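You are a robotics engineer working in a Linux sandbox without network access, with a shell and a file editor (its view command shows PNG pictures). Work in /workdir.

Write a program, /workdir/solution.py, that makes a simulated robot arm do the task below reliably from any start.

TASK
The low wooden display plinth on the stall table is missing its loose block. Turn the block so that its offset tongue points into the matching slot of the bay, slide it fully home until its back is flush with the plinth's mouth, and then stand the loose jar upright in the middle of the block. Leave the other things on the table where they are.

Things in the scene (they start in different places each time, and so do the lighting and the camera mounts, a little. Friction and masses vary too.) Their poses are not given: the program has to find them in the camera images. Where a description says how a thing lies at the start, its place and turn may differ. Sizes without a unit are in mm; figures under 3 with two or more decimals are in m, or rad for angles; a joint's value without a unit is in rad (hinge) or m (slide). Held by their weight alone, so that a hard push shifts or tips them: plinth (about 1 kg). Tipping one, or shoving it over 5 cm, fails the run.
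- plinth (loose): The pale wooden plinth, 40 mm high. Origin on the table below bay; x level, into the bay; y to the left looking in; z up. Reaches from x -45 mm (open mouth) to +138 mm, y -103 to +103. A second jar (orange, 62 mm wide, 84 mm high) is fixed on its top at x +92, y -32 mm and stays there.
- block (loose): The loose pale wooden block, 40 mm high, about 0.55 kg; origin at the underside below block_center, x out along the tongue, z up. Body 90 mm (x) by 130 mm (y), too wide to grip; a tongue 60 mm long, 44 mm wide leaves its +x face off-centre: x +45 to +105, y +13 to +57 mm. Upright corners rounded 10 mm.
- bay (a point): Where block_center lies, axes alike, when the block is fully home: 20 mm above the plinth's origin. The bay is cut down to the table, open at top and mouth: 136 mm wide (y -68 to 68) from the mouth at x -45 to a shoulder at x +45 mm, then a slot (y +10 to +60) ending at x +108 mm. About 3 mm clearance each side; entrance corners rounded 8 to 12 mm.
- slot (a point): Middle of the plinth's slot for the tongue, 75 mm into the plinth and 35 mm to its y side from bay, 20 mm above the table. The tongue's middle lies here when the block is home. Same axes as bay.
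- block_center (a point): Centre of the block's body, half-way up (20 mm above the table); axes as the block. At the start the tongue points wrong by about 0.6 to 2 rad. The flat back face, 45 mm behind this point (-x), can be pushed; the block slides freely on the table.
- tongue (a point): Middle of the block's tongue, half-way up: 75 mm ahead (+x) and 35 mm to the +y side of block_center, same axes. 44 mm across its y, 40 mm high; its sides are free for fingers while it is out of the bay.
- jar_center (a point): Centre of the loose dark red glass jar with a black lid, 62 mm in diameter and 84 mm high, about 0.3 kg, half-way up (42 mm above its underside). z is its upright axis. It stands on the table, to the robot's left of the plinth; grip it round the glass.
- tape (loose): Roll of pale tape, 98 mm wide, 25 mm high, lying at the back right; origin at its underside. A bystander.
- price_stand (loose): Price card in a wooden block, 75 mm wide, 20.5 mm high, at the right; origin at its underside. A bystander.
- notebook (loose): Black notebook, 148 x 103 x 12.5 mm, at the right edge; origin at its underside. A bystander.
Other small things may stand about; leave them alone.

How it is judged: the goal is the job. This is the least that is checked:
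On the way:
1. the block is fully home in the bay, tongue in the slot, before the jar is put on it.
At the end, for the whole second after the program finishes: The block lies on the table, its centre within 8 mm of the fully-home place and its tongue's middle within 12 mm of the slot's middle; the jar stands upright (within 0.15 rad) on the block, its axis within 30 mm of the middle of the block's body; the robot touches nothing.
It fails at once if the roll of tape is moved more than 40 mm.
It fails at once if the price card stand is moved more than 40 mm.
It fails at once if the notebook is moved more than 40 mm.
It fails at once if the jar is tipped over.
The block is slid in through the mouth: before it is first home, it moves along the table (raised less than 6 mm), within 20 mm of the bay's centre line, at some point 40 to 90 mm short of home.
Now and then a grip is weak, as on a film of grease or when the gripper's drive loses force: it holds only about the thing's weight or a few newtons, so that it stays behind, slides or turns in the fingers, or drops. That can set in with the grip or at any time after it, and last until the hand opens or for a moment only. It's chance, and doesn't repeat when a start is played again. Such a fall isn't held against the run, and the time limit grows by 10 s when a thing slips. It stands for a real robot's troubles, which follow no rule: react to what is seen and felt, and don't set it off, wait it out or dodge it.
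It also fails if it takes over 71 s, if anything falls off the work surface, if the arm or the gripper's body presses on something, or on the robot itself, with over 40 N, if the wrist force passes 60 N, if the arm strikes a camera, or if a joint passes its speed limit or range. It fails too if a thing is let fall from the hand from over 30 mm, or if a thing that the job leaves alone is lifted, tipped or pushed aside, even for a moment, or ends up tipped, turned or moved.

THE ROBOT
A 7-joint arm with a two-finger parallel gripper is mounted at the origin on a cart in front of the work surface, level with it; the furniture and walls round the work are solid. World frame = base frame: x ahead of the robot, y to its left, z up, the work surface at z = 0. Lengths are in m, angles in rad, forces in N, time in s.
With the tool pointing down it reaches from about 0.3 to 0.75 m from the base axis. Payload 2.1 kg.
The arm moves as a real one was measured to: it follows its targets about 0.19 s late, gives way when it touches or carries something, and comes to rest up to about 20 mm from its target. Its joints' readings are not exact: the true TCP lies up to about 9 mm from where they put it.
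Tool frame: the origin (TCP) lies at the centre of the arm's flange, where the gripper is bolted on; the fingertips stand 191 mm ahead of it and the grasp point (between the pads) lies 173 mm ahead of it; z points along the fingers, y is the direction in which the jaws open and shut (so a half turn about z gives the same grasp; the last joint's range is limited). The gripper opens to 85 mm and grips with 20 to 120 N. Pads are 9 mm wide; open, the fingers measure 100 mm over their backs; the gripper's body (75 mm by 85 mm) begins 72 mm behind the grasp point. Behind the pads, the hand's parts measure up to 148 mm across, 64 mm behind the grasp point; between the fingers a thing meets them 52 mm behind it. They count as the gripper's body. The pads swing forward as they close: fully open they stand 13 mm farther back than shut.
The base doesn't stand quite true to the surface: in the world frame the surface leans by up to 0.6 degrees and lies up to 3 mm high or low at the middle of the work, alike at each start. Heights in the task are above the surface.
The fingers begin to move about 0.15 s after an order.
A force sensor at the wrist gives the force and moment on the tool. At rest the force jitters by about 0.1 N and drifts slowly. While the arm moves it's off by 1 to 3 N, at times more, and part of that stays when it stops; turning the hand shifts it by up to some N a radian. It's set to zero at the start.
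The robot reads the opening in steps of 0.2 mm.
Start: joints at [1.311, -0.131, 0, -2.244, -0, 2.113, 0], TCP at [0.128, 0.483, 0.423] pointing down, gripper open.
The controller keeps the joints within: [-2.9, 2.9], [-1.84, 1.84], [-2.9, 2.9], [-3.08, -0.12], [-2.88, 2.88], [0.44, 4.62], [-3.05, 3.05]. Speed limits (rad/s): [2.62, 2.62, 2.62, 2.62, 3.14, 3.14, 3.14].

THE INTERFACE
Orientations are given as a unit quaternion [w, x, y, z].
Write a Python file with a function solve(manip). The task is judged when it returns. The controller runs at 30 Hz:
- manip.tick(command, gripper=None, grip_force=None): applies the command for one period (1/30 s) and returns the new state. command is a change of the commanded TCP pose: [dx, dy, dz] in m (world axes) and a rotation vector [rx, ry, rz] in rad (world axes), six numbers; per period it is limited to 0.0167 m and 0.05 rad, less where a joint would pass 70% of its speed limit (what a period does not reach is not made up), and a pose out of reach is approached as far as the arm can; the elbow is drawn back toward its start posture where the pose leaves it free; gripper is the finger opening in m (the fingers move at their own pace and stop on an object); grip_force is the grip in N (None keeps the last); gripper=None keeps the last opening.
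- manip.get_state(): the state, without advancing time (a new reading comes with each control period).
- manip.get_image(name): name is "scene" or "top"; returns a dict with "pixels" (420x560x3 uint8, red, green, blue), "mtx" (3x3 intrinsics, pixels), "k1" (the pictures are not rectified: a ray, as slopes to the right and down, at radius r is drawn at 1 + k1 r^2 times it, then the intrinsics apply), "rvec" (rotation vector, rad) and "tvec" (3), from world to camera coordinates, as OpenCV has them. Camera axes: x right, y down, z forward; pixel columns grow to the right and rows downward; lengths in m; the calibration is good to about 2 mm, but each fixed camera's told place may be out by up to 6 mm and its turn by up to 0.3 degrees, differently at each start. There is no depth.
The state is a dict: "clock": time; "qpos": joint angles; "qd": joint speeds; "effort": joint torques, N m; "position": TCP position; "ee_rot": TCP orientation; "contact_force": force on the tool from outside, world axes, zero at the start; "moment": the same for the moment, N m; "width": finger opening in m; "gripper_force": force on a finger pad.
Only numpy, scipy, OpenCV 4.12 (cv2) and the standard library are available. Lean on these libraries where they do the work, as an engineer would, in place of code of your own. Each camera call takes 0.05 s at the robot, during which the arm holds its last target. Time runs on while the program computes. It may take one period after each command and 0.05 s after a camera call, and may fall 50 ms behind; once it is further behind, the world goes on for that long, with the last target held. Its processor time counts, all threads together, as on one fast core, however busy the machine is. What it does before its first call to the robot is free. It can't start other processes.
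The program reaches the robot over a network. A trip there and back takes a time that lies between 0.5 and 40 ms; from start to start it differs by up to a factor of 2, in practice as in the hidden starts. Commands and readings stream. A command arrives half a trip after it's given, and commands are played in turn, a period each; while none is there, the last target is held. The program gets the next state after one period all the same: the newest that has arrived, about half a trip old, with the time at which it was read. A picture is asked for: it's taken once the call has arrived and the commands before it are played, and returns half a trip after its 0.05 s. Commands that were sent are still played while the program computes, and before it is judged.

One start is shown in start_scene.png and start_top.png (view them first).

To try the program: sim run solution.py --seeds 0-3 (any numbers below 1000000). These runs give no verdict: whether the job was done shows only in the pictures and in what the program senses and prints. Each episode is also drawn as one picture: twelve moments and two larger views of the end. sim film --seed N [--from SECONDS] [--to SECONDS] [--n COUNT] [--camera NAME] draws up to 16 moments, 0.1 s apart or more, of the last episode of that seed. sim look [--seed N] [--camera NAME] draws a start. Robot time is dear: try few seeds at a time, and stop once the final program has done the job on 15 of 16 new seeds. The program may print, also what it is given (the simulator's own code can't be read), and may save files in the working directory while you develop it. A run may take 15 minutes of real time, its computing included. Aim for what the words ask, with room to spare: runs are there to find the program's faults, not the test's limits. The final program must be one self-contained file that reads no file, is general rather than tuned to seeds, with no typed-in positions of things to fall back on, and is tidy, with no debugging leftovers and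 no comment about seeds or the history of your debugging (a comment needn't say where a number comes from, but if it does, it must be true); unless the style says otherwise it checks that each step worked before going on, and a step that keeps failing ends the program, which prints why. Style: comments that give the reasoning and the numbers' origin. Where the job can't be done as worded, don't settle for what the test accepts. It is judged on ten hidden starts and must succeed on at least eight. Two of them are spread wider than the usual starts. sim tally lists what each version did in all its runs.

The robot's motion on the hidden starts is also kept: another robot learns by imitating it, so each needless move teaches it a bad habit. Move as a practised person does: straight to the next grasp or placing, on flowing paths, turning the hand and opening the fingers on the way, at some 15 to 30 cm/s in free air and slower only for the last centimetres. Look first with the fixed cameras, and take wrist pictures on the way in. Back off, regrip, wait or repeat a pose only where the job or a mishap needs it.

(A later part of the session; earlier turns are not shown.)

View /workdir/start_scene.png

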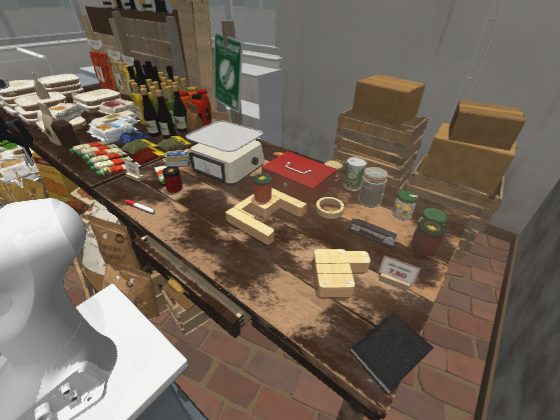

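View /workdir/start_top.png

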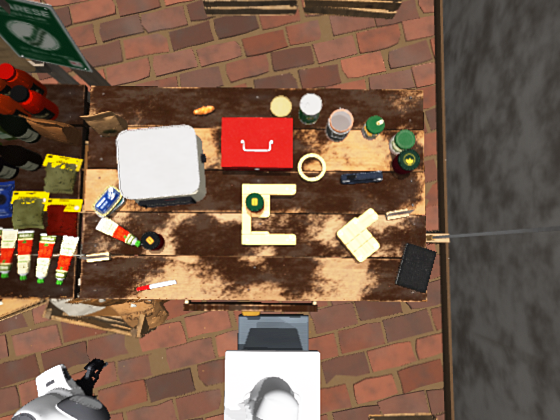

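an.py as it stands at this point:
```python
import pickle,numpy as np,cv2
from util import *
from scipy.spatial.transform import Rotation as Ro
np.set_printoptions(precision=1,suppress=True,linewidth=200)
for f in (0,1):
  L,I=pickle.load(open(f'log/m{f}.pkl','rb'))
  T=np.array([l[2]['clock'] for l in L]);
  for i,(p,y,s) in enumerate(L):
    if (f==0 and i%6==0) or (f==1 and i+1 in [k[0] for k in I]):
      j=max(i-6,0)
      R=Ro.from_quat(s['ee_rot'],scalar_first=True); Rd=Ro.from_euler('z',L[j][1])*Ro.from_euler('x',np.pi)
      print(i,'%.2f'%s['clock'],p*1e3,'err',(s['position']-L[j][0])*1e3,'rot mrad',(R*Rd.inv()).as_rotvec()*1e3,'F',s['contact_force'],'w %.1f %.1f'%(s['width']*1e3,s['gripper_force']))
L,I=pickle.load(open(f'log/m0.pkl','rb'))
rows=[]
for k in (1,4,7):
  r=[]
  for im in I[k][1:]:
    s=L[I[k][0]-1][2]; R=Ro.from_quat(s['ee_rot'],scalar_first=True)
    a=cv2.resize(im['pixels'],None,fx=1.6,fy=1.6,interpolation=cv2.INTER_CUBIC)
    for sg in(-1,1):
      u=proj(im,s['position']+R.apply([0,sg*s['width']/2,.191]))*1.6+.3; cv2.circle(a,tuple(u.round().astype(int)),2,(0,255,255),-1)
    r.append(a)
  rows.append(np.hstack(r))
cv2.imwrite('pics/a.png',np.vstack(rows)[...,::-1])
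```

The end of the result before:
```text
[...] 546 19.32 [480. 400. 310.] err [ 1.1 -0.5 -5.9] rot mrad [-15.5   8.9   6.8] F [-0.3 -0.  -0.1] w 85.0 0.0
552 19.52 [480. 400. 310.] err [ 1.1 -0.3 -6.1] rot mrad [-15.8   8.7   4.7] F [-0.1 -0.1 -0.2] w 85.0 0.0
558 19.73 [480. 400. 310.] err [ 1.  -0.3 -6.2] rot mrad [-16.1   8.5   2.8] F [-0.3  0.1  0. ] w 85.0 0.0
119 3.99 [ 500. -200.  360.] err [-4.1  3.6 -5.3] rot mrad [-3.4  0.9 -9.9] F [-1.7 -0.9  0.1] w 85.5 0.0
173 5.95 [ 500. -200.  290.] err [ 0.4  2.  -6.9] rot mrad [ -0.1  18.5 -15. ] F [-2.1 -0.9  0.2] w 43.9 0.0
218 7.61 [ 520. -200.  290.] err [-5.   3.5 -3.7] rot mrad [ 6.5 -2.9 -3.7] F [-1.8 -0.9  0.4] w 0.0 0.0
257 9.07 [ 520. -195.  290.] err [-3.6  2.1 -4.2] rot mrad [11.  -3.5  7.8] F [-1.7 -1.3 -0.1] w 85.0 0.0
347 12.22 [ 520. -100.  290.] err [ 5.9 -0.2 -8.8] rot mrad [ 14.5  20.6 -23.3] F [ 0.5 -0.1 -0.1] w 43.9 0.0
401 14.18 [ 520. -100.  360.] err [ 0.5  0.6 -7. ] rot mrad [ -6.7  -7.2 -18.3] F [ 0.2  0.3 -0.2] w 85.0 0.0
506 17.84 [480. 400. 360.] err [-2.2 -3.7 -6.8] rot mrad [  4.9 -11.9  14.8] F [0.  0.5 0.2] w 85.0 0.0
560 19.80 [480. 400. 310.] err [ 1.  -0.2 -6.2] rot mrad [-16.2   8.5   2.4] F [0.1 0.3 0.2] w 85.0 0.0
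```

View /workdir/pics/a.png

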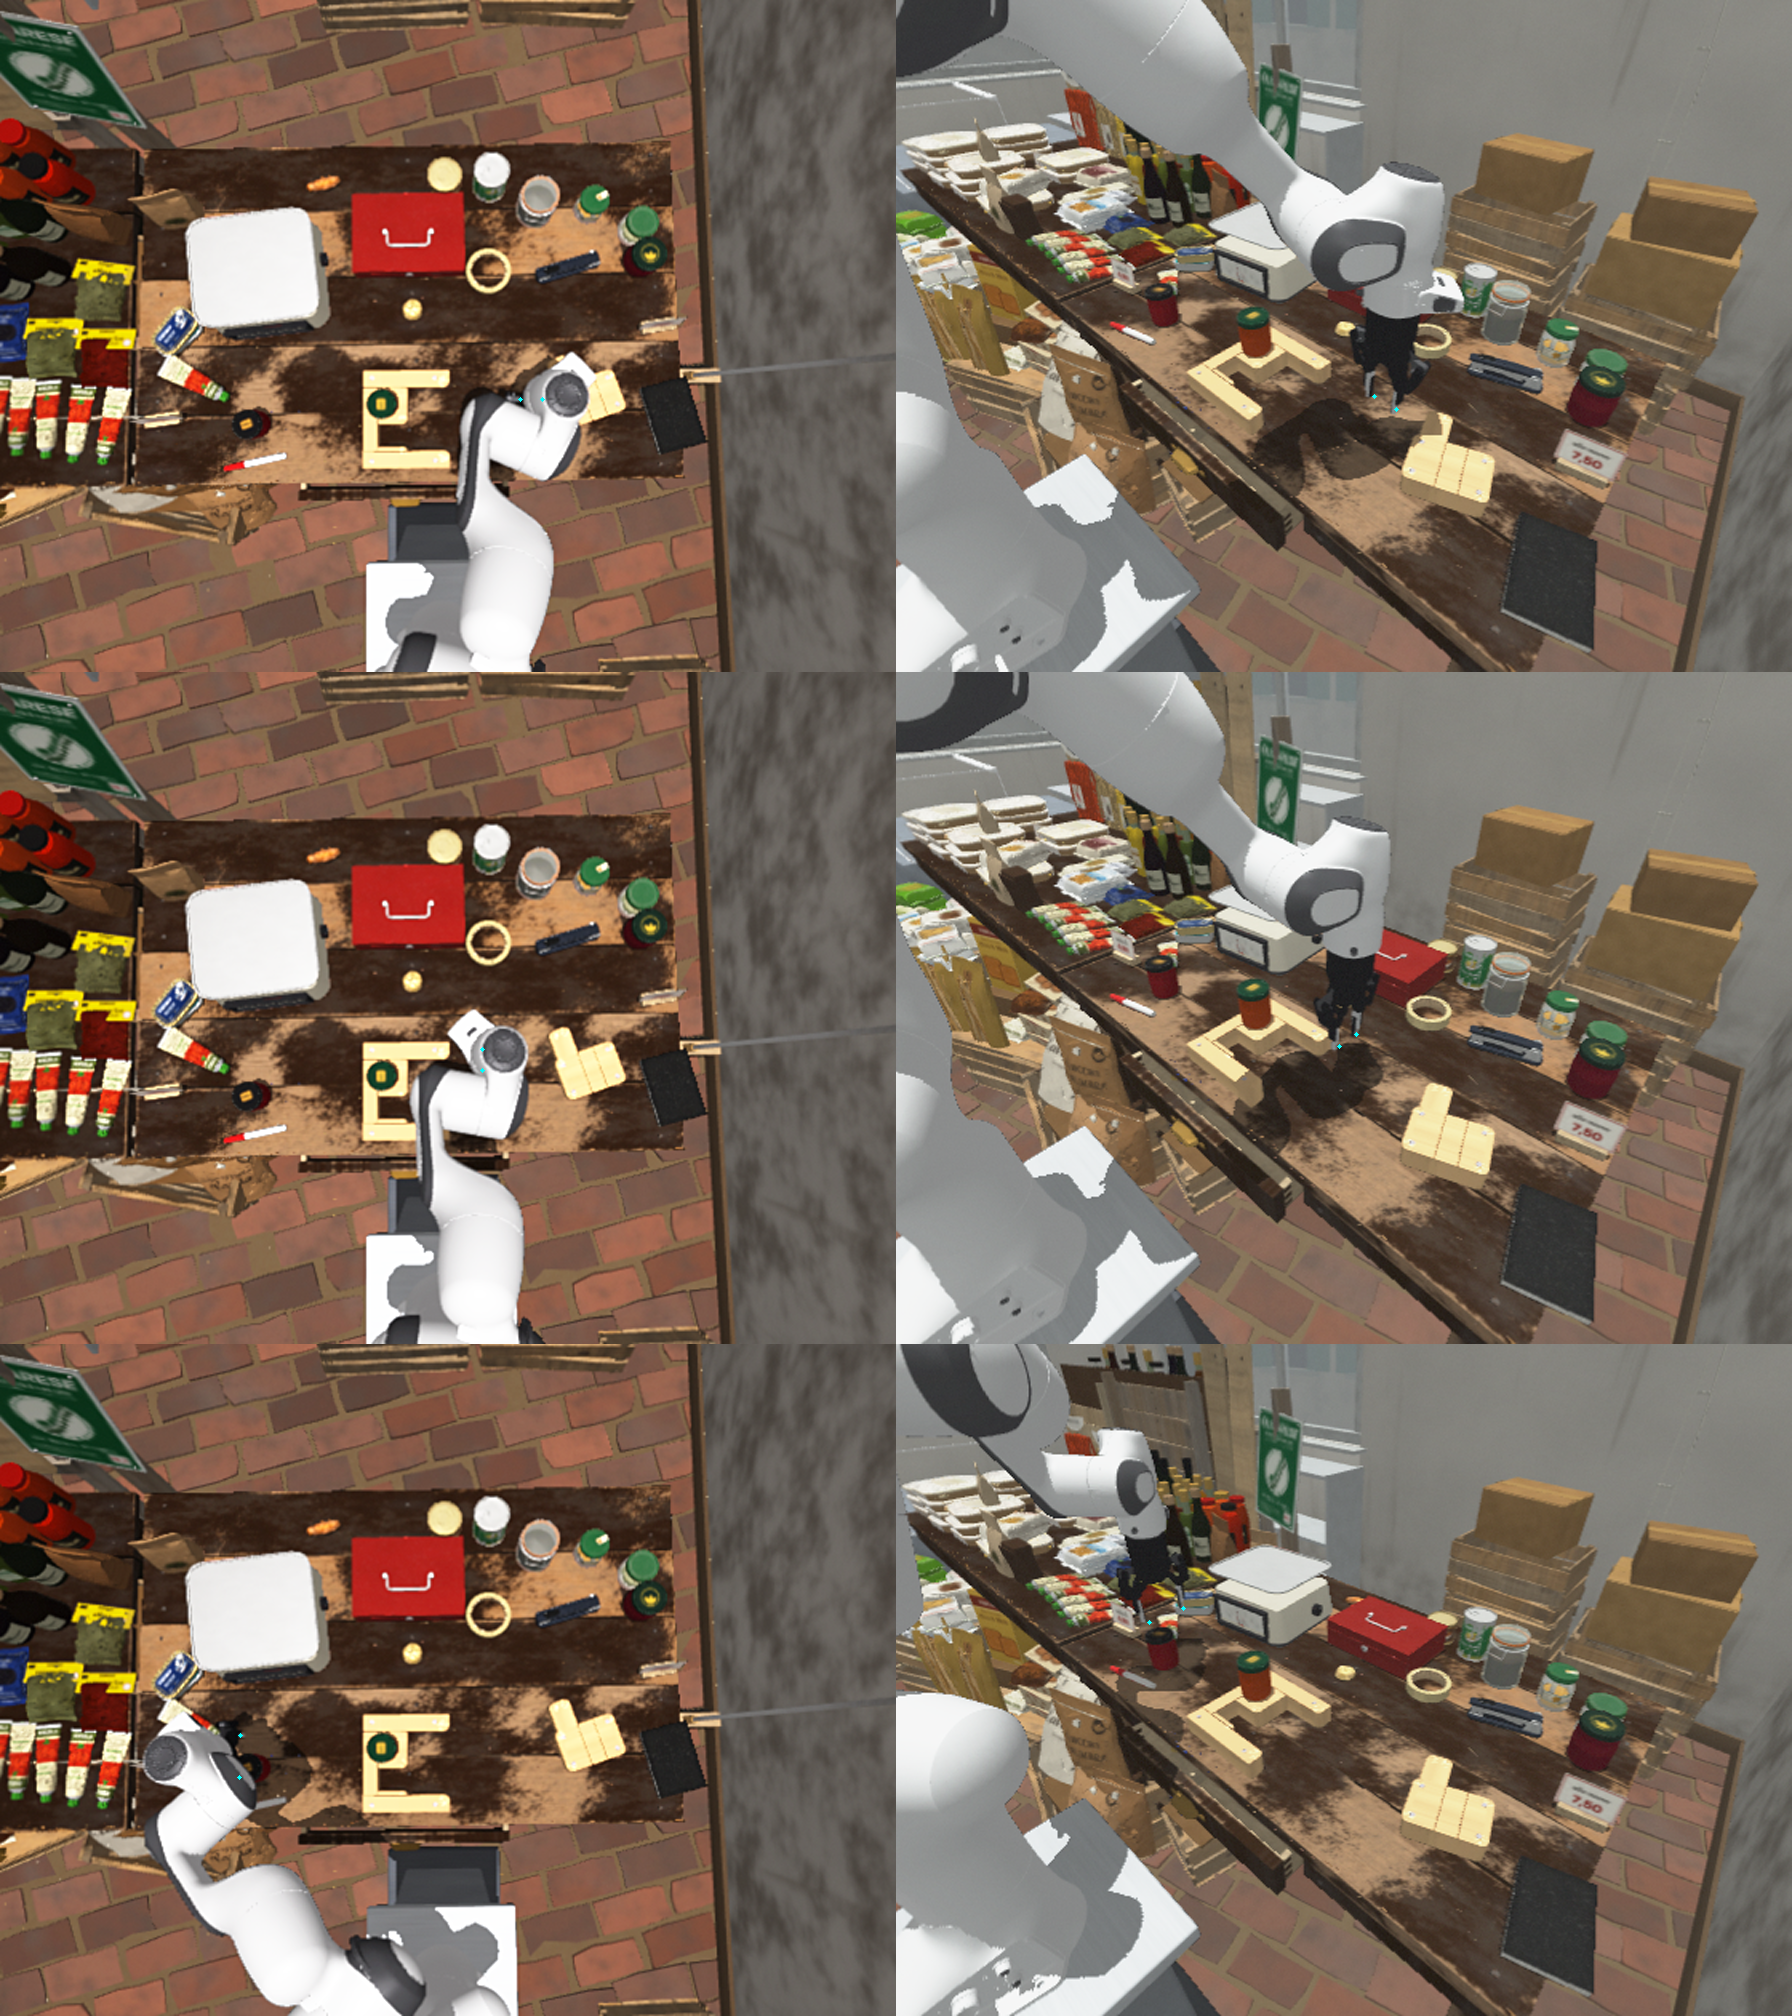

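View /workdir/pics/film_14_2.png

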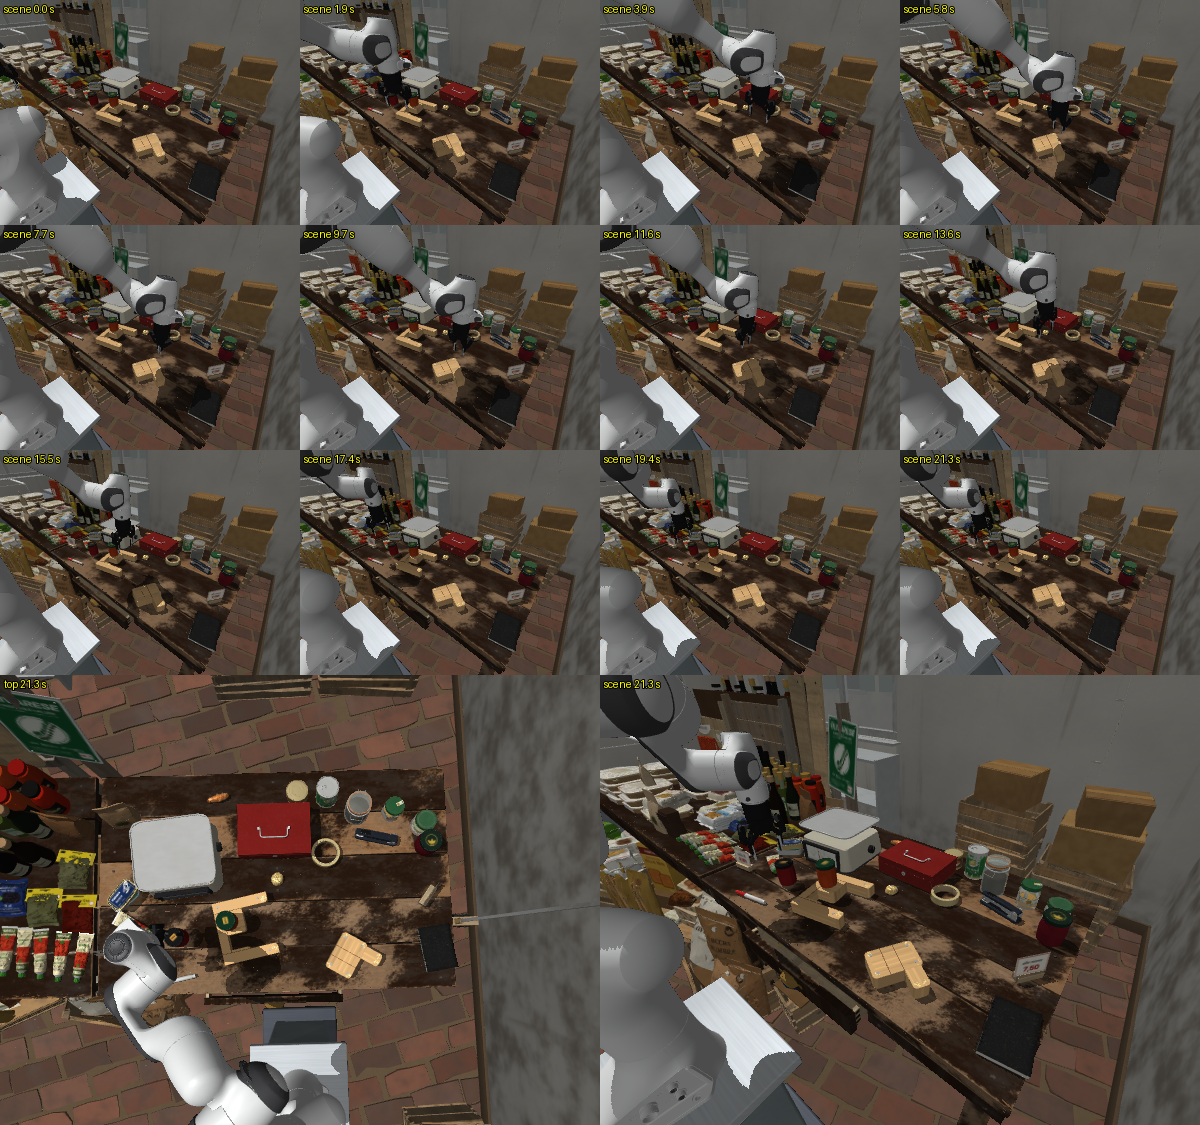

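```bash
cd /workdir; cat > part_vision.py <<'E'
"""Slide the loose block into the plinth's bay and stand the loose jar on it.

The block is too wide to grip, and fingers on its tongue do not fit into the slot.  So it is
drawn by the tongue to a place squarely before the mouth, then pushed home on its back with two
spread fingers (two points of contact keep it from turning).  It never leaves the table.

The cameras' places and the arm's readings are each several mm out, against 3 mm of clearance.
Hence block and plinth are always compared within one picture, where the camera's error cancels,
and the arm is steered by the difference.

Units are m, rad, N and s.  A "pose" is (x, y, yaw) on the table.
"""
from collections import deque

import cv2
import numpy as np
from scipy.interpolate import BSpline
from scipy.ndimage import gaussian_filter1d, map_coordinates
from scipy.optimize import least_squares
from scipy.spatial.transform import Rotation

cv2.setNumThreads(1)  # all threads' time is charged, so more of them gain nothing

# ---- Sizes from the task's description -------------------------------------------------------
WOOD_HEIGHT = 0.040
BLOCK_CORNERS = 1e-3 * np.array([(-45, -65), (45, -65), (45, 13), (105, 13), (105, 57),
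                                 (45, 57), (45, 65), (-45, 65)])
PLINTH_CORNERS = 1e-3 * np.array([(-45, -103), (138, -103), (138, 103), (-45, 103), (-45, 68),
                                  (45, 68), (45, 60), (108, 60), (108, 10), (45, 10), (45, -68),
                                  (-45, -68)])
BACK_X = -0.045  # the block's back, and likewise the plinth's mouth
TONGUE_Y, TONGUE_WIDTH = 0.035, 0.044
FIXED_JAR = np.array([0.092, -0.032])
JAR_RADIUS, JAR_HEIGHT = 0.031, 0.084
GRASP_DEPTH = 0.173  # from the flange to the grasp point
FULL_OPENING = 0.085
FINGER_THICKNESS = 0.0075  # (100 mm over the backs - 85 mm opening) / 2
PAD_HALF_WIDTH = 0.0045
PERIOD = 1 / 30
ARM_LAG = 0.19


class Failure(Exception):
    """A step that cannot be made to work."""


# ---- Plane geometry --------------------------------------------------------------------------
def wrap(angle, period=2 * np.pi):
    return (angle + period / 2) % period - period / 2


def turn(vectors, angle):
    x, y = np.moveaxis(np.asarray(vectors, float), -1, 0)
    cos, sin = np.cos(angle), np.sin(angle)
    return np.stack([cos * x - sin * y, sin * x + cos * y], -1)


def place(pose, points):
    """World positions of points given in the frame of a pose (both broadcast)."""
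    return pose[..., :2] + turn(points, pose[..., 2])


def compose(pose, local):
    return np.r_[place(pose, local[:2]), pose[2] + local[2]]


def relative(frame, pose):
    return np.r_[turn(pose[:2] - frame[:2], -frame[2]), wrap(pose[2] - frame[2])]


def at_height(points, z):
    return np.concatenate([points, np.full(points.shape[:-1] + (1,), z)], -1)


class Outline:
    """The top face of a wooden part: points along its straight edges, with outward normals."""

    def __init__(self, corners):
        self.corners = corners
        points, normals = [], []
        for start, end in zip(corners, np.roll(corners, -1, 0)):
            length = np.linalg.norm(end - start)
            along = (end - start) / length
            if length > 0.02:  # 9 mm at each end is left out: the corners are rounded
                for s in np.linspace(0.009, length - 0.009, int(length / 0.006)):
                    points.append(start + s * along)
                    normals.append((along[1], -along[0]))
        self.points, self.normals = np.array(points), np.array(normals)


BLOCK, PLINTH = Outline(BLOCK_CORNERS), Outline(PLINTH_CORNERS)


class Grid:
    """A raster of the arm's working area; rows run along x and columns along y."""
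    ORIGIN, SIZE = np.array([0.20, -0.68]), np.array([0.72, 1.36])

    def __init__(self, step):
        self.step = step
        self.shape = tuple(np.round(self.SIZE / step).astype(int))
        self.xy = self.ORIGIN + step * np.stack(np.indices(self.shape), -1)

    def index(self, points):
        return (points - self.ORIGIN) / self.step

    def mask(self, polygon, margin=0.0):
        """The cells within the margin of a polygon."""
        mask = np.zeros(self.shape, np.uint8)
        vertices = [np.round(16 * self.index(polygon)[:, ::-1]).astype(np.int32)]
        cv2.fillPoly(mask, vertices, 1, shift=4)
        if margin:
            cv2.polylines(mask, vertices, True, 1, round(2 * margin / self.step), shift=4)
        return mask > 0

    def distance_field(self, occupied):
        """A function from points to their signed distance from the occupied cells."""
        outside, inside = (cv2.distanceTransform(cells.astype(np.uint8), cv2.DIST_L2, 5)
                           for cells in (~occupied, occupied))
        field = cv2.GaussianBlur(self.step * (outside - inside), (0, 0), 1.0)
        return lambda points: map_coordinates(field, np.moveaxis(self.index(points), -1, 0),
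                                              order=1, mode="nearest")


COARSE, FINE = Grid(0.005), Grid(0.003)


# ---- Seeing ----------------------------------------------------------------------------------
class View:
    """One picture with its calibration; `error` is a small turn and shift of the camera."""

    def __init__(self, image, error=(0.0,) * 6):
        self.rgb = image["pixels"].astype(np.float32)
        self.mtx, self.k1 = np.asarray(image["mtx"]), image["k1"]
        self.rotation = cv2.Rodrigues(np.asarray(image["rvec"], float))[0]
        self.tvec = np.asarray(image["tvec"], float)
        self.error = np.array(error)
        # In this mix of red, green and blue the wood's top face is about twice as bright as
        # both its side faces and the table's pale patches.
        self.paleness = self.rgb @ np.float32([-1.0, 2.0, -0.3])

    def project(self, points):
        rays = (points @ self.rotation.T + self.tvec) @ cv2.Rodrigues(self.error[:3])[0].T
        rays = rays + self.error[3:]
        slopes = rays[..., :2] / rays[..., 2:]
        slopes = slopes * (1 + self.k1 * (slopes ** 2).sum(-1, keepdims=True))
        return slopes * np.diag(self.mtx)[:2] + self.mtx[:2, 2]

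    def sample(self, channels, pixels, interpolation=cv2.INTER_LINEAR):
        """Values at a two-dimensional array of pixel positions."""
        return cv2.remap(channels, pixels.astype(np.float32), None, interpolation,
                         borderMode=cv2.BORDER_REPLICATE)

    def colours(self, xy, z):
        """Red, green and blue as they are seen at points of a level plane."""
        return np.moveaxis(self.sample(self.rgb, self.project(at_height(xy, z))), -1, 0)

    def outline_pixels(self, outline, pose, outward=0.0):
        points = place(pose, outline.points + outward * outline.normals)
        return self.project(at_height(points, WOOD_HEIGHT))


def ramp(value, low, high):
    return np.clip((value - low) / (high - low), 0, 1)


def search_table(top, outline, hidden=None):
    """A part's rough pose, anywhere on the table, by matching its shape to the wood's colour."""
    red, green, blue = top.colours(COARSE.xy, WOOD_HEIGHT)
    # The wood is yellow (green nearer to red than to blue), the table brown.
    wood = ramp((green - blue) / (np.abs(red - blue) + 10), 0.45, 0.60) * ramp(green, 70, 120)
    if hidden is not None:
        wood[hidden] = 0
    half = int(np.linalg.norm(outline.corners, axis=1).max() / COARSE.step) + 4
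    wood = np.pad(wood.astype(np.float32), half)
    best_score, best_pose = -np.inf, None
    for yaw in np.linspace(-np.pi, np.pi, 60, endpoint=False):
        corners = turn(outline.corners, yaw)[:, ::-1] / COARSE.step + half
        shape = cv2.fillPoly(np.zeros((2 * half + 1,) * 2, np.float32),
                             [np.round(16 * corners).astype(np.int32)], 1, shift=4)
        rim = cv2.dilate(shape, np.ones((5, 5), np.uint8)) - shape
        scores = cv2.matchTemplate(wood, shape / shape.sum() - 0.7 * rim / rim.sum(), cv2.TM_CCORR)
        _, score, _, (column, row) = cv2.minMaxLoc(scores)
        if score > best_score:
            best_score, best_pose = score, np.r_[COARSE.xy[row, column], yaw]
    return best_pose


def search_near(view, outline, pose, reach=0.015, swing=0.12):
    """The pose near a guess at which most of the outline lies on a pale-to-dark edge."""
    shifts = np.arange(-reach, reach + 1e-6, 0.003)
    offsets = np.stack(np.meshgrid(shifts, shifts, np.arange(-swing, swing + 1e-6, 0.03)), -1)
    poses = (pose + offsets.reshape(-1, 3))[:, None]
    inner, outer = (view.sample(view.paleness, view.outline_pixels(outline, poses, side))
                    for side in (-0.003, 0.003))
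    # A ratio counts alike in light and shadow; the cap keeps a few strong edges from ruling.
    contrast = (inner - outer) / (np.abs(inner) + np.abs(outer) + 20)
    return poses[np.clip(contrast, -0.1, 0.25).sum(1).argmax(), 0]


def find_edges(view, outline, pose):
    """For each outline point: the edge nearby in the picture, its normal, and if it is there."""
    pixels = view.outline_pixels(outline, pose)
    ahead = place(pose, outline.points + 0.001 * turn(outline.normals, np.pi / 2))
    normals = turn(view.project(at_height(ahead, WOOD_HEIGHT)) - pixels, np.pi / 2)
    normals /= np.linalg.norm(normals, axis=1, keepdims=True)
    offsets = np.arange(-2.5, 2.51, 0.125)
    profiles = view.sample(view.paleness, pixels[:, None] + offsets[:, None] * normals[:, None],
                           cv2.INTER_CUBIC)
    falls = -gaussian_filter1d(profiles, 3, axis=1, order=1, mode="nearest") / 0.125
    peaks = falls.argmax(1)
    found = (falls.max(1) > 0.12 * profiles.max(1) + 3) & (np.abs(offsets[peaks]) < 1.8)
    return pixels + offsets[peaks, None] * normals, normals, found


def edge_misfits(view, outline, pose, edges, swell):
    """In pixels; `swell` allows for a bright face looking a little larger than it is."""
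    pixels, normals, found = edges
    return (((view.outline_pixels(outline, pose) - pixels) * normals).sum(1) + swell)[found]


EDGE_NOISE = 0.3  # pixels


def fit_part(view, outline, pose):
    """A part's pose fitted to its edges, and the share of its outline that bears it out."""
    for _ in range(2):
        edges = find_edges(view, outline, pose)
        fit = least_squares(
            lambda v: np.r_[edge_misfits(view, outline, v[:3], edges, v[3]), 3 * v[3]],
            np.r_[pose, 0], loss="cauchy", f_scale=EDGE_NOISE, x_scale=[0.003, 0.003, 0.05, 1],
            max_nfev=8)
        pose = fit.x[:3]
    return pose, np.sum(np.abs(fit.fun[:-1]) < 2 * EDGE_NOISE) / len(outline.points)


def reconcile(views, plinth, block):
    """Fit both parts' poses and both cameras' errors at once, so that the cameras agree.

    Sets the views' errors.  Their spread is taken as half the stated bounds (0.3 deg, 6 mm).
    """
    spread = np.tile(np.repeat([0.0026, 0.003], 3), len(views))
    sightings = []
    for view in views:
        for k, (outline, pose) in enumerate(((PLINTH, plinth), (BLOCK, block))):
            seen, _ = fit_part(view, outline, search_near(view, outline, pose, 0.021, 0.09))
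            sightings.append((view, outline, slice(3 * k, 3 * k + 3),
                              find_edges(view, outline, seen)))

    def misfits(v):
        for view, error in zip(views, (v[7:] * spread).reshape(-1, 6)):
            view.error = error
        # Neighbouring points of an edge err alike, so each is given only half its weight.
        return np.concatenate([edge_misfits(view, outline, v[part], edges, v[6]) / (2 * EDGE_NOISE)
                               for view, outline, part, edges in sightings] + [v[7:]])

    fit = least_squares(misfits, np.r_[plinth, block, 0, np.zeros(len(spread))], loss="soft_l1",
                        x_scale="jac", max_nfev=12)
    misfits(fit.x)
    return fit.x[:3], fit.x[3:6]


def redness(red, green, blue):
    """1 for the loose jar's dark red; the fixed jar's orange has far more green than blue."""
    return ramp(red / (green + 8), 1.9, 2.6) * ramp((blue + 4) / (green + 4), 0.75, 0.95)


def glass_seen(scene, xy, base):
    """The share of an upright jar's glass, at that place, that looks dark red."""
    eye = -scene.rotation.T @ scene.tvec
    facing = np.arctan2(*(eye[:2] - xy)[::-1])
    wall = xy + turn([JAR_RADIUS, 0], facing + np.linspace(-0.9, 0.9, 7))
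    return np.mean([redness(*scene.colours(wall[None], base + z))
                    for z in np.linspace(0.012, 0.055, 5)])


def find_jar(top, scene, base=0.0):
    """Where the loose jar stands with its underside at height `base`, or None.

    From above it is a black lid with a yellow label in the middle; from the side, red glass.
    """
    red, green, blue = top.colours(FINE.xy, base + JAR_HEIGHT)
    label = ramp(np.minimum(red, 1.4 * green) - blue, 30, 110)
    shades = np.stack([red, green, blue])
    black = ramp(shades.max(0), 120, 80) * ramp(np.ptp(shades, axis=0), 26, 12)
    radius = FINE.step * np.hypot(*np.mgrid[-9:10, -9:10])
    middle, ring = radius < 0.008, (radius > 0.018) & (radius < 0.026)
    scores = (cv2.filter2D(label, -1, middle / middle.sum())
              * cv2.filter2D(black, -1, ring / ring.sum()))
    best_score, best_xy = 0.12, None
    for _ in range(6):
        _, score, _, (column, row) = cv2.minMaxLoc(scores)
        if score < best_score:
            break
        distance = np.linalg.norm(FINE.xy - FINE.xy[row, column], axis=-1)
        scores[distance < JAR_RADIUS] = 0
        xy = np.average(FINE.xy[distance < 0.02], 0, label[distance < 0.02])
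        score *= glass_seen(scene, xy, base)
        if score > best_score:
            best_score, best_xy = score, xy
    return best_xy


def find_clutter(top, plinth, block, jar):
    """The cells that hold something other than the brown table and the three known things."""
    # 20 mm is about half the height of the things nearby, which halves the parallax.
    red, green, blue = top.colours(FINE.xy, 0.02)
    hue = (green - blue) / (np.abs(red - blue) + 1)
    table = (red > 1.1 * blue + 1) & (hue > 0.12) & (hue < 0.62) & (red < 2.2 * green + 5)
    clutter = cv2.medianBlur((~table).astype(np.uint8), 3)
    clutter = cv2.morphologyEx(clutter, cv2.MORPH_OPEN, np.ones((3, 3), np.uint8)) > 0
    for outline, pose in ((PLINTH, plinth), (BLOCK, block)):
        clutter &= ~FINE.mask(place(pose, outline.corners), 0.012)
    if jar is not None:
        clutter &= np.linalg.norm(FINE.xy - jar, axis=-1) > JAR_RADIUS + 0.02
    return clutter
E
cat > tv.py <<'E'
import sys,time,pickle,glob
from part_vision import *
np.set_printoptions(precision=1,suppress=True,linewidth=200)
ims=[];sc=[]
for f in sorted(glob.glob('data/*.pkl')):
    d=pickle.load(open(f,'rb')); t=time.process_time()
    top,scene=View(d['top']),View(d['scene'])
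    p=search_table(top,PLINTH); b=search_table(top,BLOCK,COARSE.mask(place(p,PLINTH.corners),0.003)); t1=time.process_time()
    p,b=reconcile((top,scene),p,b); t2=time.process_time()
    j=find_jar(top,scene); c=find_clutter(top,p,b,j); t3=time.process_time()
    print(f,p*1e3,b*1e3,j*1e3,'%.2f'%glass_seen(scene,j,0),'t %.2f %.2f %.2f'%(t1-t,t2-t1,t3-t2),top.error*1e3,scene.error*1e3)
    print('    ',*[f'{(r[0]-q)*1e3} {r[1]:.2f}' for v in (top,scene) for o,q in((PLINTH,p),(BLOCK,b)) for r in [fit_part(v,o,q)]])
    a=np.moveaxis(top.colours(FINE.xy,.02),0,-1).copy(); a[c]=a[c]*.5+(0,0,128)
    ims.append(a[::-1,::-1].clip(0,255).astype(np.uint8))
    s=cv2.resize(d['scene']['pixels'],None,fx=2,fy=2,interpolation=cv2.INTER_CUBIC)
    for o,q in((PLINTH,p),(BLOCK,b)):
        for u in scene.outline_pixels(o,q)*2+.5: s[int(round(u[1])),int(round(u[0]))]=(0,0,255)
    for z in(0,.084):
      for u in scene.project(at_height(j+turn([.031,0],np.arange(0,6.28,.3)),z))*2+.5: s[int(round(u[1])),int(round(u[0]))]=(0,255,255)
    sc.append(s[300:660,260:860])
cv2.imwrite('pics/a.png',np.vstack([np.hstack(ims[i:i+4]) for i in range(0,12,4)])[...,::-1])
cv2.imwrite('pics/b.png',np.vstack([np.hstack(sc[i:i+3]) for i in range(0,12,3)])[...,::-1])
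E
OPENBLAS_NUM_THREADS=1 python3 tv.py
```

View /workdir/pics/a.png

View /workdir/pics/b.png

```text
Traceback (most recent call last):
  File "/workdir/tv.py", line 11, in <module>
    print(f,p*1e3,b*1e3,j*1e3,'%.2f'%glass_seen(scene,j,0),'t %.2f %.2f %.2f'%(t1-t,t2-t1,t3-t2),top.error*1e3,scene.error*1e3)
                        ~^~~~
TypeError: unsupported operand type(s) for *: 'NoneType' and 'float'
```

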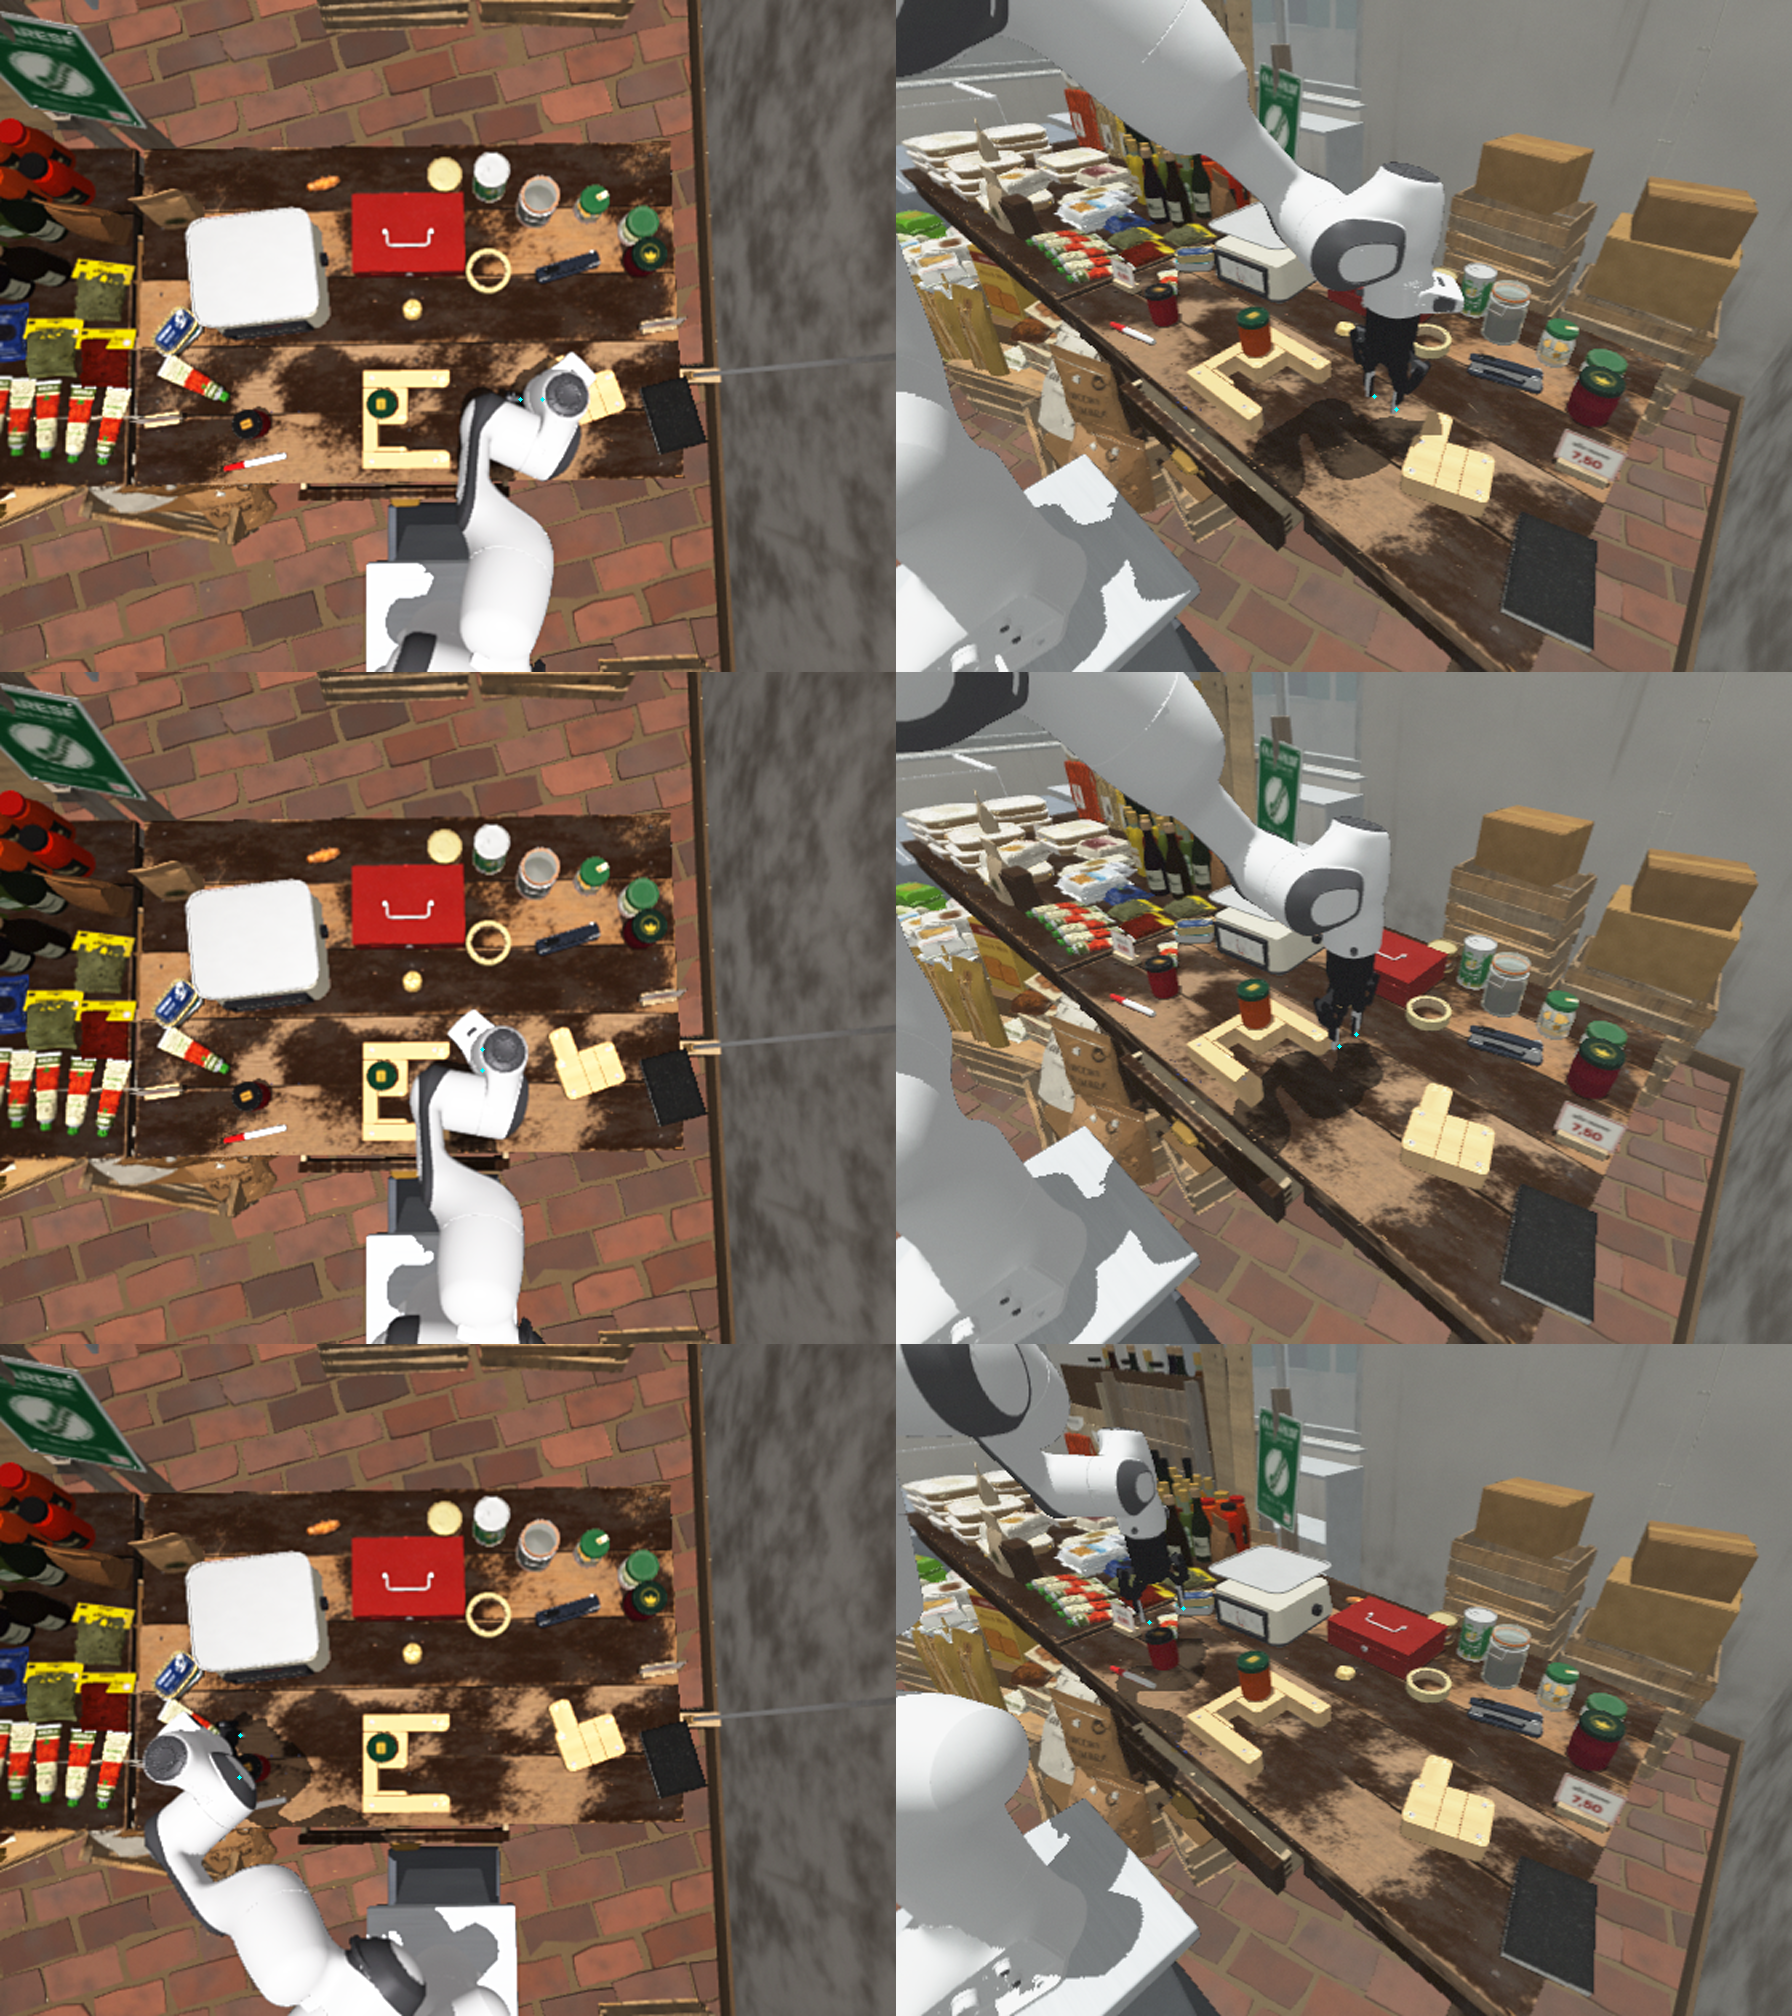

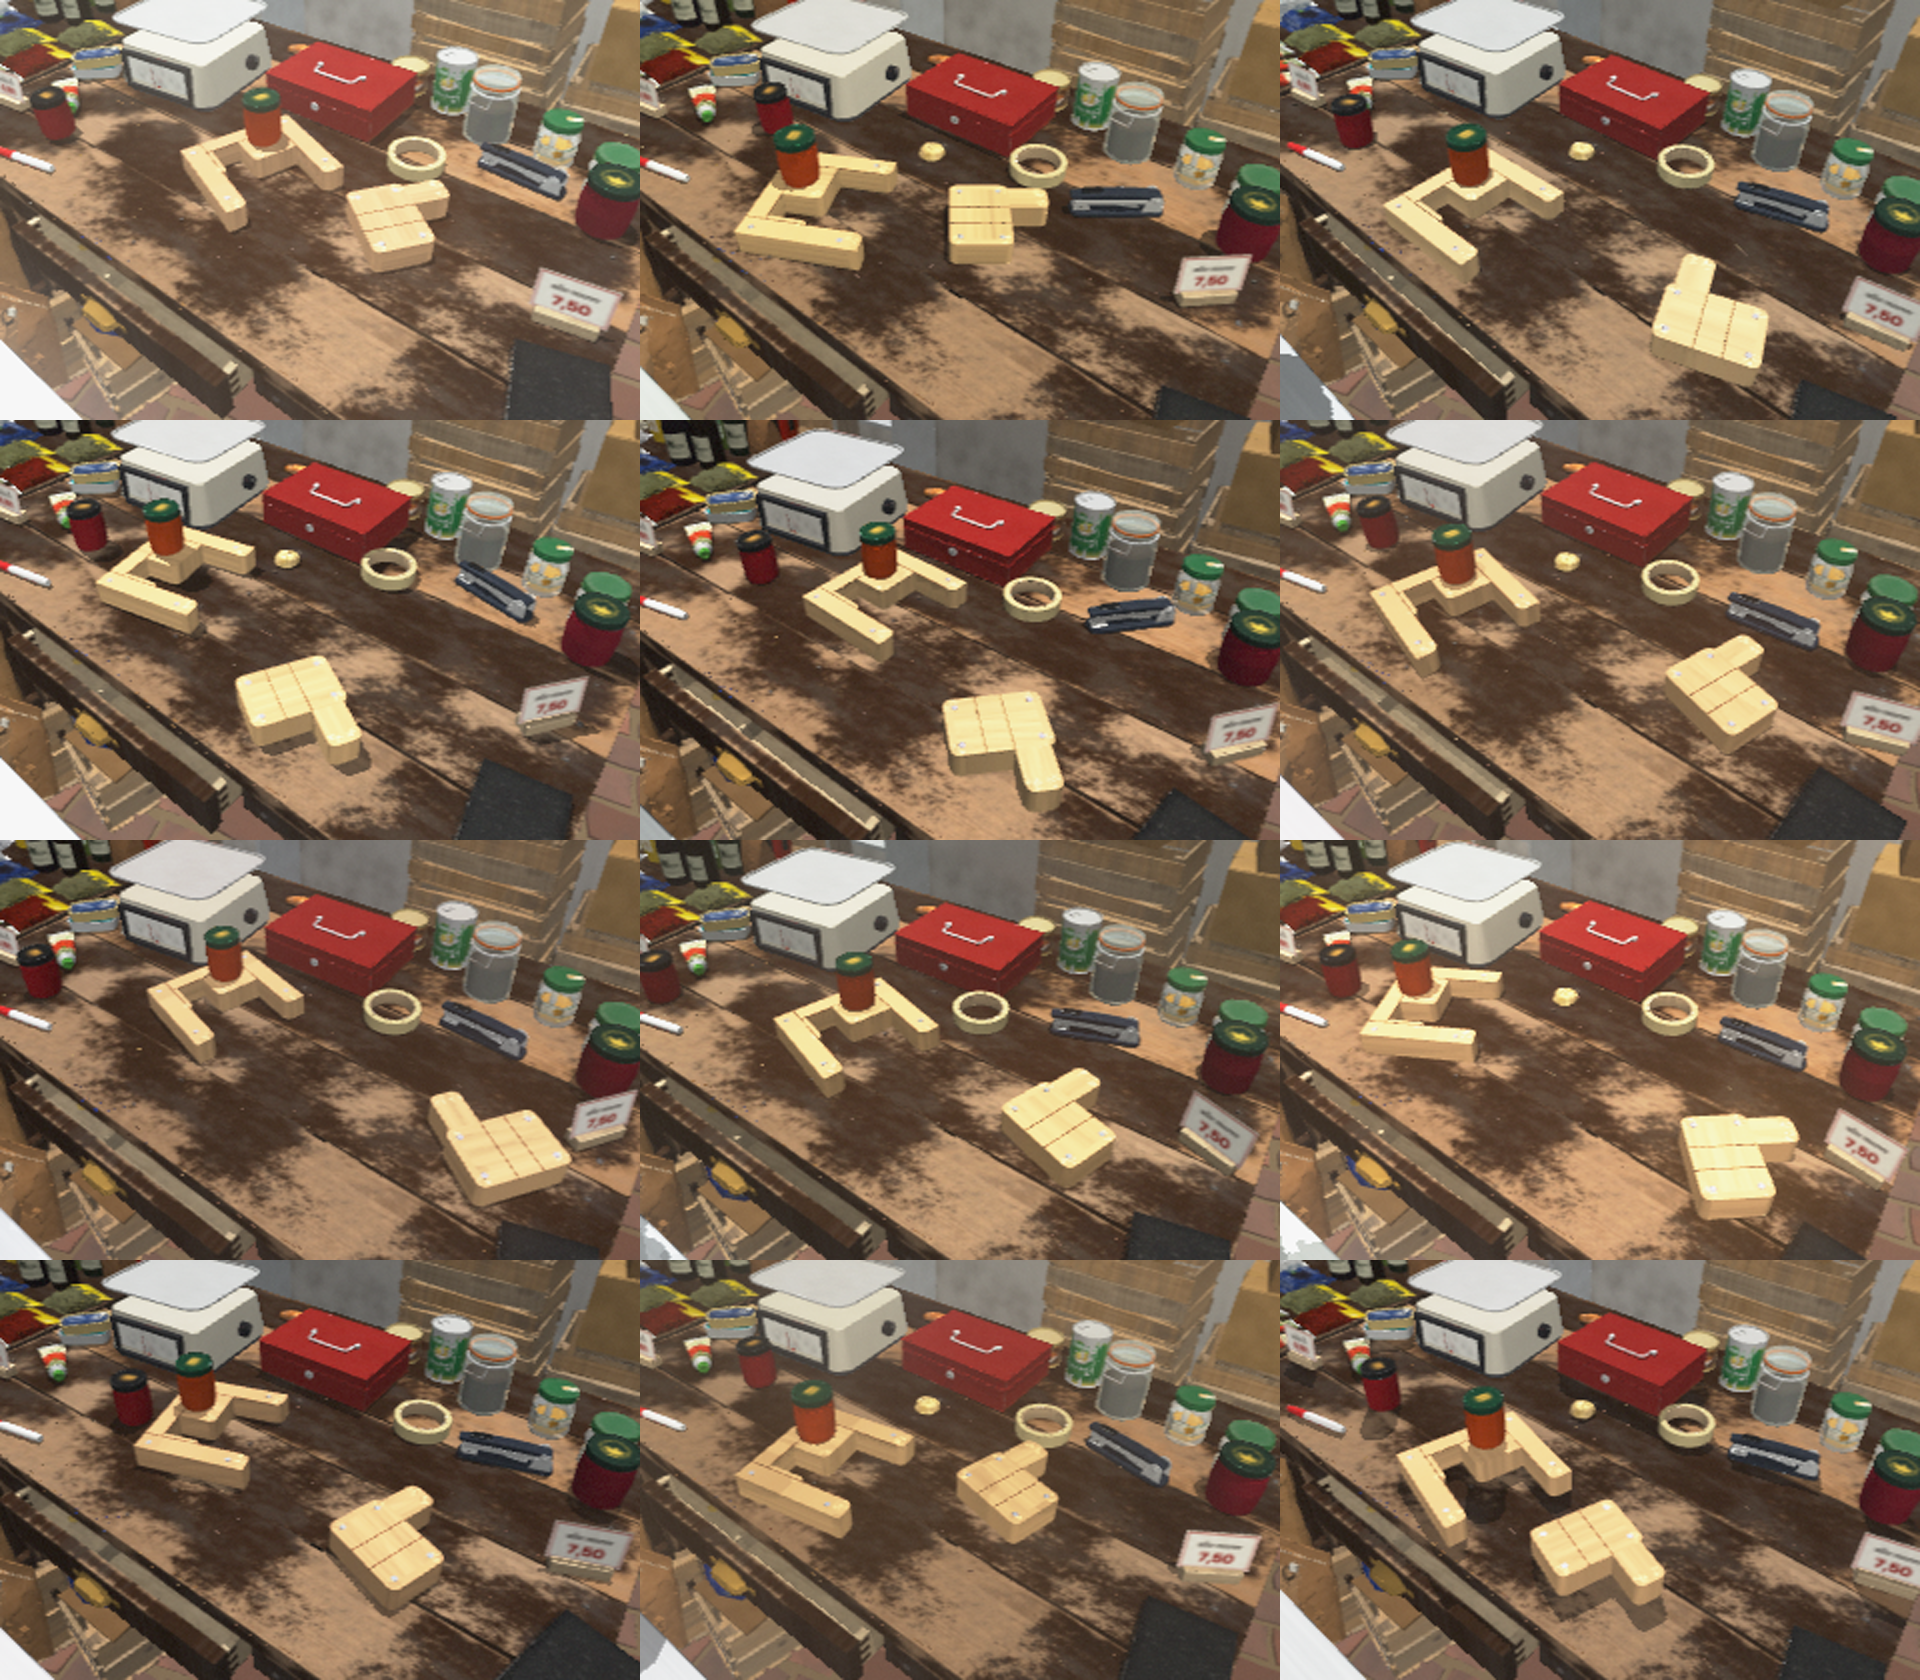

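```bash
cd /workdir; cat > tc.py <<'E'
import sys,time,pickle,glob
from part_vision import *
np.set_printoptions(precision=0,suppress=True,linewidth=220)
for f in sorted(glob.glob('data/*.pkl')):
    d=pickle.load(open(f,'rb'))
    top,scene=View(d['top']),View(d['scene'])
    p=search_table(top,PLINTH); b=search_table(top,BLOCK,COARSE.mask(place(p,PLINTH.corners),0.003))
    p,b=reconcile((top,scene),p,b)
    red, green, blue = top.colours(FINE.xy, JAR_HEIGHT)
    label = ramp(np.minimum(red, 1.4 * green) - blue, 30, 110)
    shades = np.stack([red, green, blue])
    black = ramp(shades.max(0), 120, 80) * ramp(np.ptp(shades, axis=0), 26, 12)
    radius = FINE.step * np.hypot(*np.mgrid[-9:10, -9:10])
    middle, ring = radius < 0.008, (radius > 0.018) & (radius < 0.026)
    sc=cv2.filter2D(label, -1, middle / middle.sum())*cv2.filter2D(black, -1, ring / ring.sum())
    _,s,_,(c,r)=cv2.minMaxLoc(sc); j=FINE.xy[r,c]
    med=lambda a:np.median(a.reshape(3,-1),1)
    def gl(xy,base):
        eye = -scene.rotation.T @ scene.tvec
        facing = np.arctan2(*(eye[:2] - xy)[::-1])
        return med(scene.colours((xy + turn([JAR_RADIUS, 0], facing + np.linspace(-0.9, 0.9, 7)))[None],base+.035))
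    print('%.2f'%s,j*1e3,'label',shades[:,r,c],'lid',med(top.colours((j+turn([.022,0],np.arange(0,6,.5)))[None],.084)),'glass',gl(j,0),'orange',gl(place(p,FIXED_JAR),.04),'wood',med(top.colours(place(b,BLOCK.points*.8)[None],.04)),med(scene.colours(place(b,BLOCK.points*.8)[None],.04)), 'tan',np.percentile(top.colours(FINE.xy[50:130,100:350],0).reshape(3,-1),[10,30,75],axis=1).ravel())
E
python3 tc.py
```

```text
1.00 [461. 430.] label [231. 173.  66.] lid [32. 33. 33.] glass [115.  55.  51.] orange [152.  76.  50.] wood [254. 234. 166.] [245. 226. 172.] tan [ 62.  38.  24.  72.  49.  33. 193. 146. 101.]
1.00 [584. 349.] label [211. 148.  51.] lid [28. 26. 26.] glass [103.  27.  28.] orange [138.  54.  24.] wood [254. 242. 159.] [243. 220. 149.] tan [ 58.  36.  22.  71.  48.  32. 202. 151.  99.]
1.00 [455. 397.] label [206. 146.  56.] lid [27. 26. 27.] glass [84. 25. 29.] orange [115.  49.  26.] wood [255. 246. 186.] [246. 232. 175.] tan [ 58.  36.  24.  70.  49.  35. 206. 157. 111.]
1.00 [512. 388.] label [231. 169.  59.] lid [29. 29. 28.] glass [97. 28. 28.] orange [131.  53.  26.] wood [254. 241. 163.] [246. 233. 169.] tan [ 54.  33.  20.  66.  45.  30. 193. 144.  96.]
1.00 [545. 328.] label [255. 220.  73.] lid [31. 31. 30.] glass [84. 22. 23.] orange [112.  43.  19.] wood [255. 253. 201.] [245. 228. 165.] tan [ 70.  40.  25.  84.  54.  35. 235. 183. 125.]
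1.00 [536. 379.] label [254. 221.  74.] lid [29. 30. 30.] glass [97. 46. 40.] orange [128.  59.  37.] wood [255. 251. 196.] [244. 222. 157.] tan [ 70.  43.  26.  87.  60.  40. 236. 191. 132.]
1.00 [449. 442.] label [233. 174.  66.] lid [40. 38. 35.] glass [80. 20. 22.] orange [122.  55.  35.] wood [255. 250. 201.] [242. 216. 155.] tan [ 81.  52.  33.  92.  62.  41. 211. 161. 114.]
1.00 [434. 460.] label [226. 163.  61.] lid [29. 30. 30.] glass [79. 37. 33.] orange [112.  56.  35.] wood [255. 250. 186.] [246. 229. 164.] tan [ 64.  38.  24.  76.  50.  34. 221. 171. 118.]
1.00 [476. 397.] label [248. 191.  64.] lid [32. 32. 31.] glass [106.  50.  42.] orange [149.  73.  45.] wood [255. 254. 209.] [247. 241. 184.] tan [ 71.  41.  24.  87.  57.  37. 237. 185. 122.]
1.00 [527. 262.] label [232. 171.  61.] lid [31. 31. 30.] glass [79. 21. 23.] orange [104.  42.  22.] wood [255. 249. 186.] [242. 214. 151.] tan [ 63.  37.  23.  76.  51.  34. 222. 170. 116.]
1.00 [569. 364.] label [219. 156.  64.] lid [50. 44. 40.] glass [111.  53.  47.] orange [148.  68.  42.] wood [254. 240. 164.] [233. 195. 132.] tan [ 74.  47.  31.  85.  56.  38. 205. 153. 105.]
1.00 [479. 352.] label [194. 137.  50.] lid [26. 25. 25.] glass [94. 25. 26.] orange [139.  55.  23.] wood [254. 236. 162.] [243. 218. 155.] tan [ 51.  31.  20.  64.  43.  30. 194. 146. 100.]
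```

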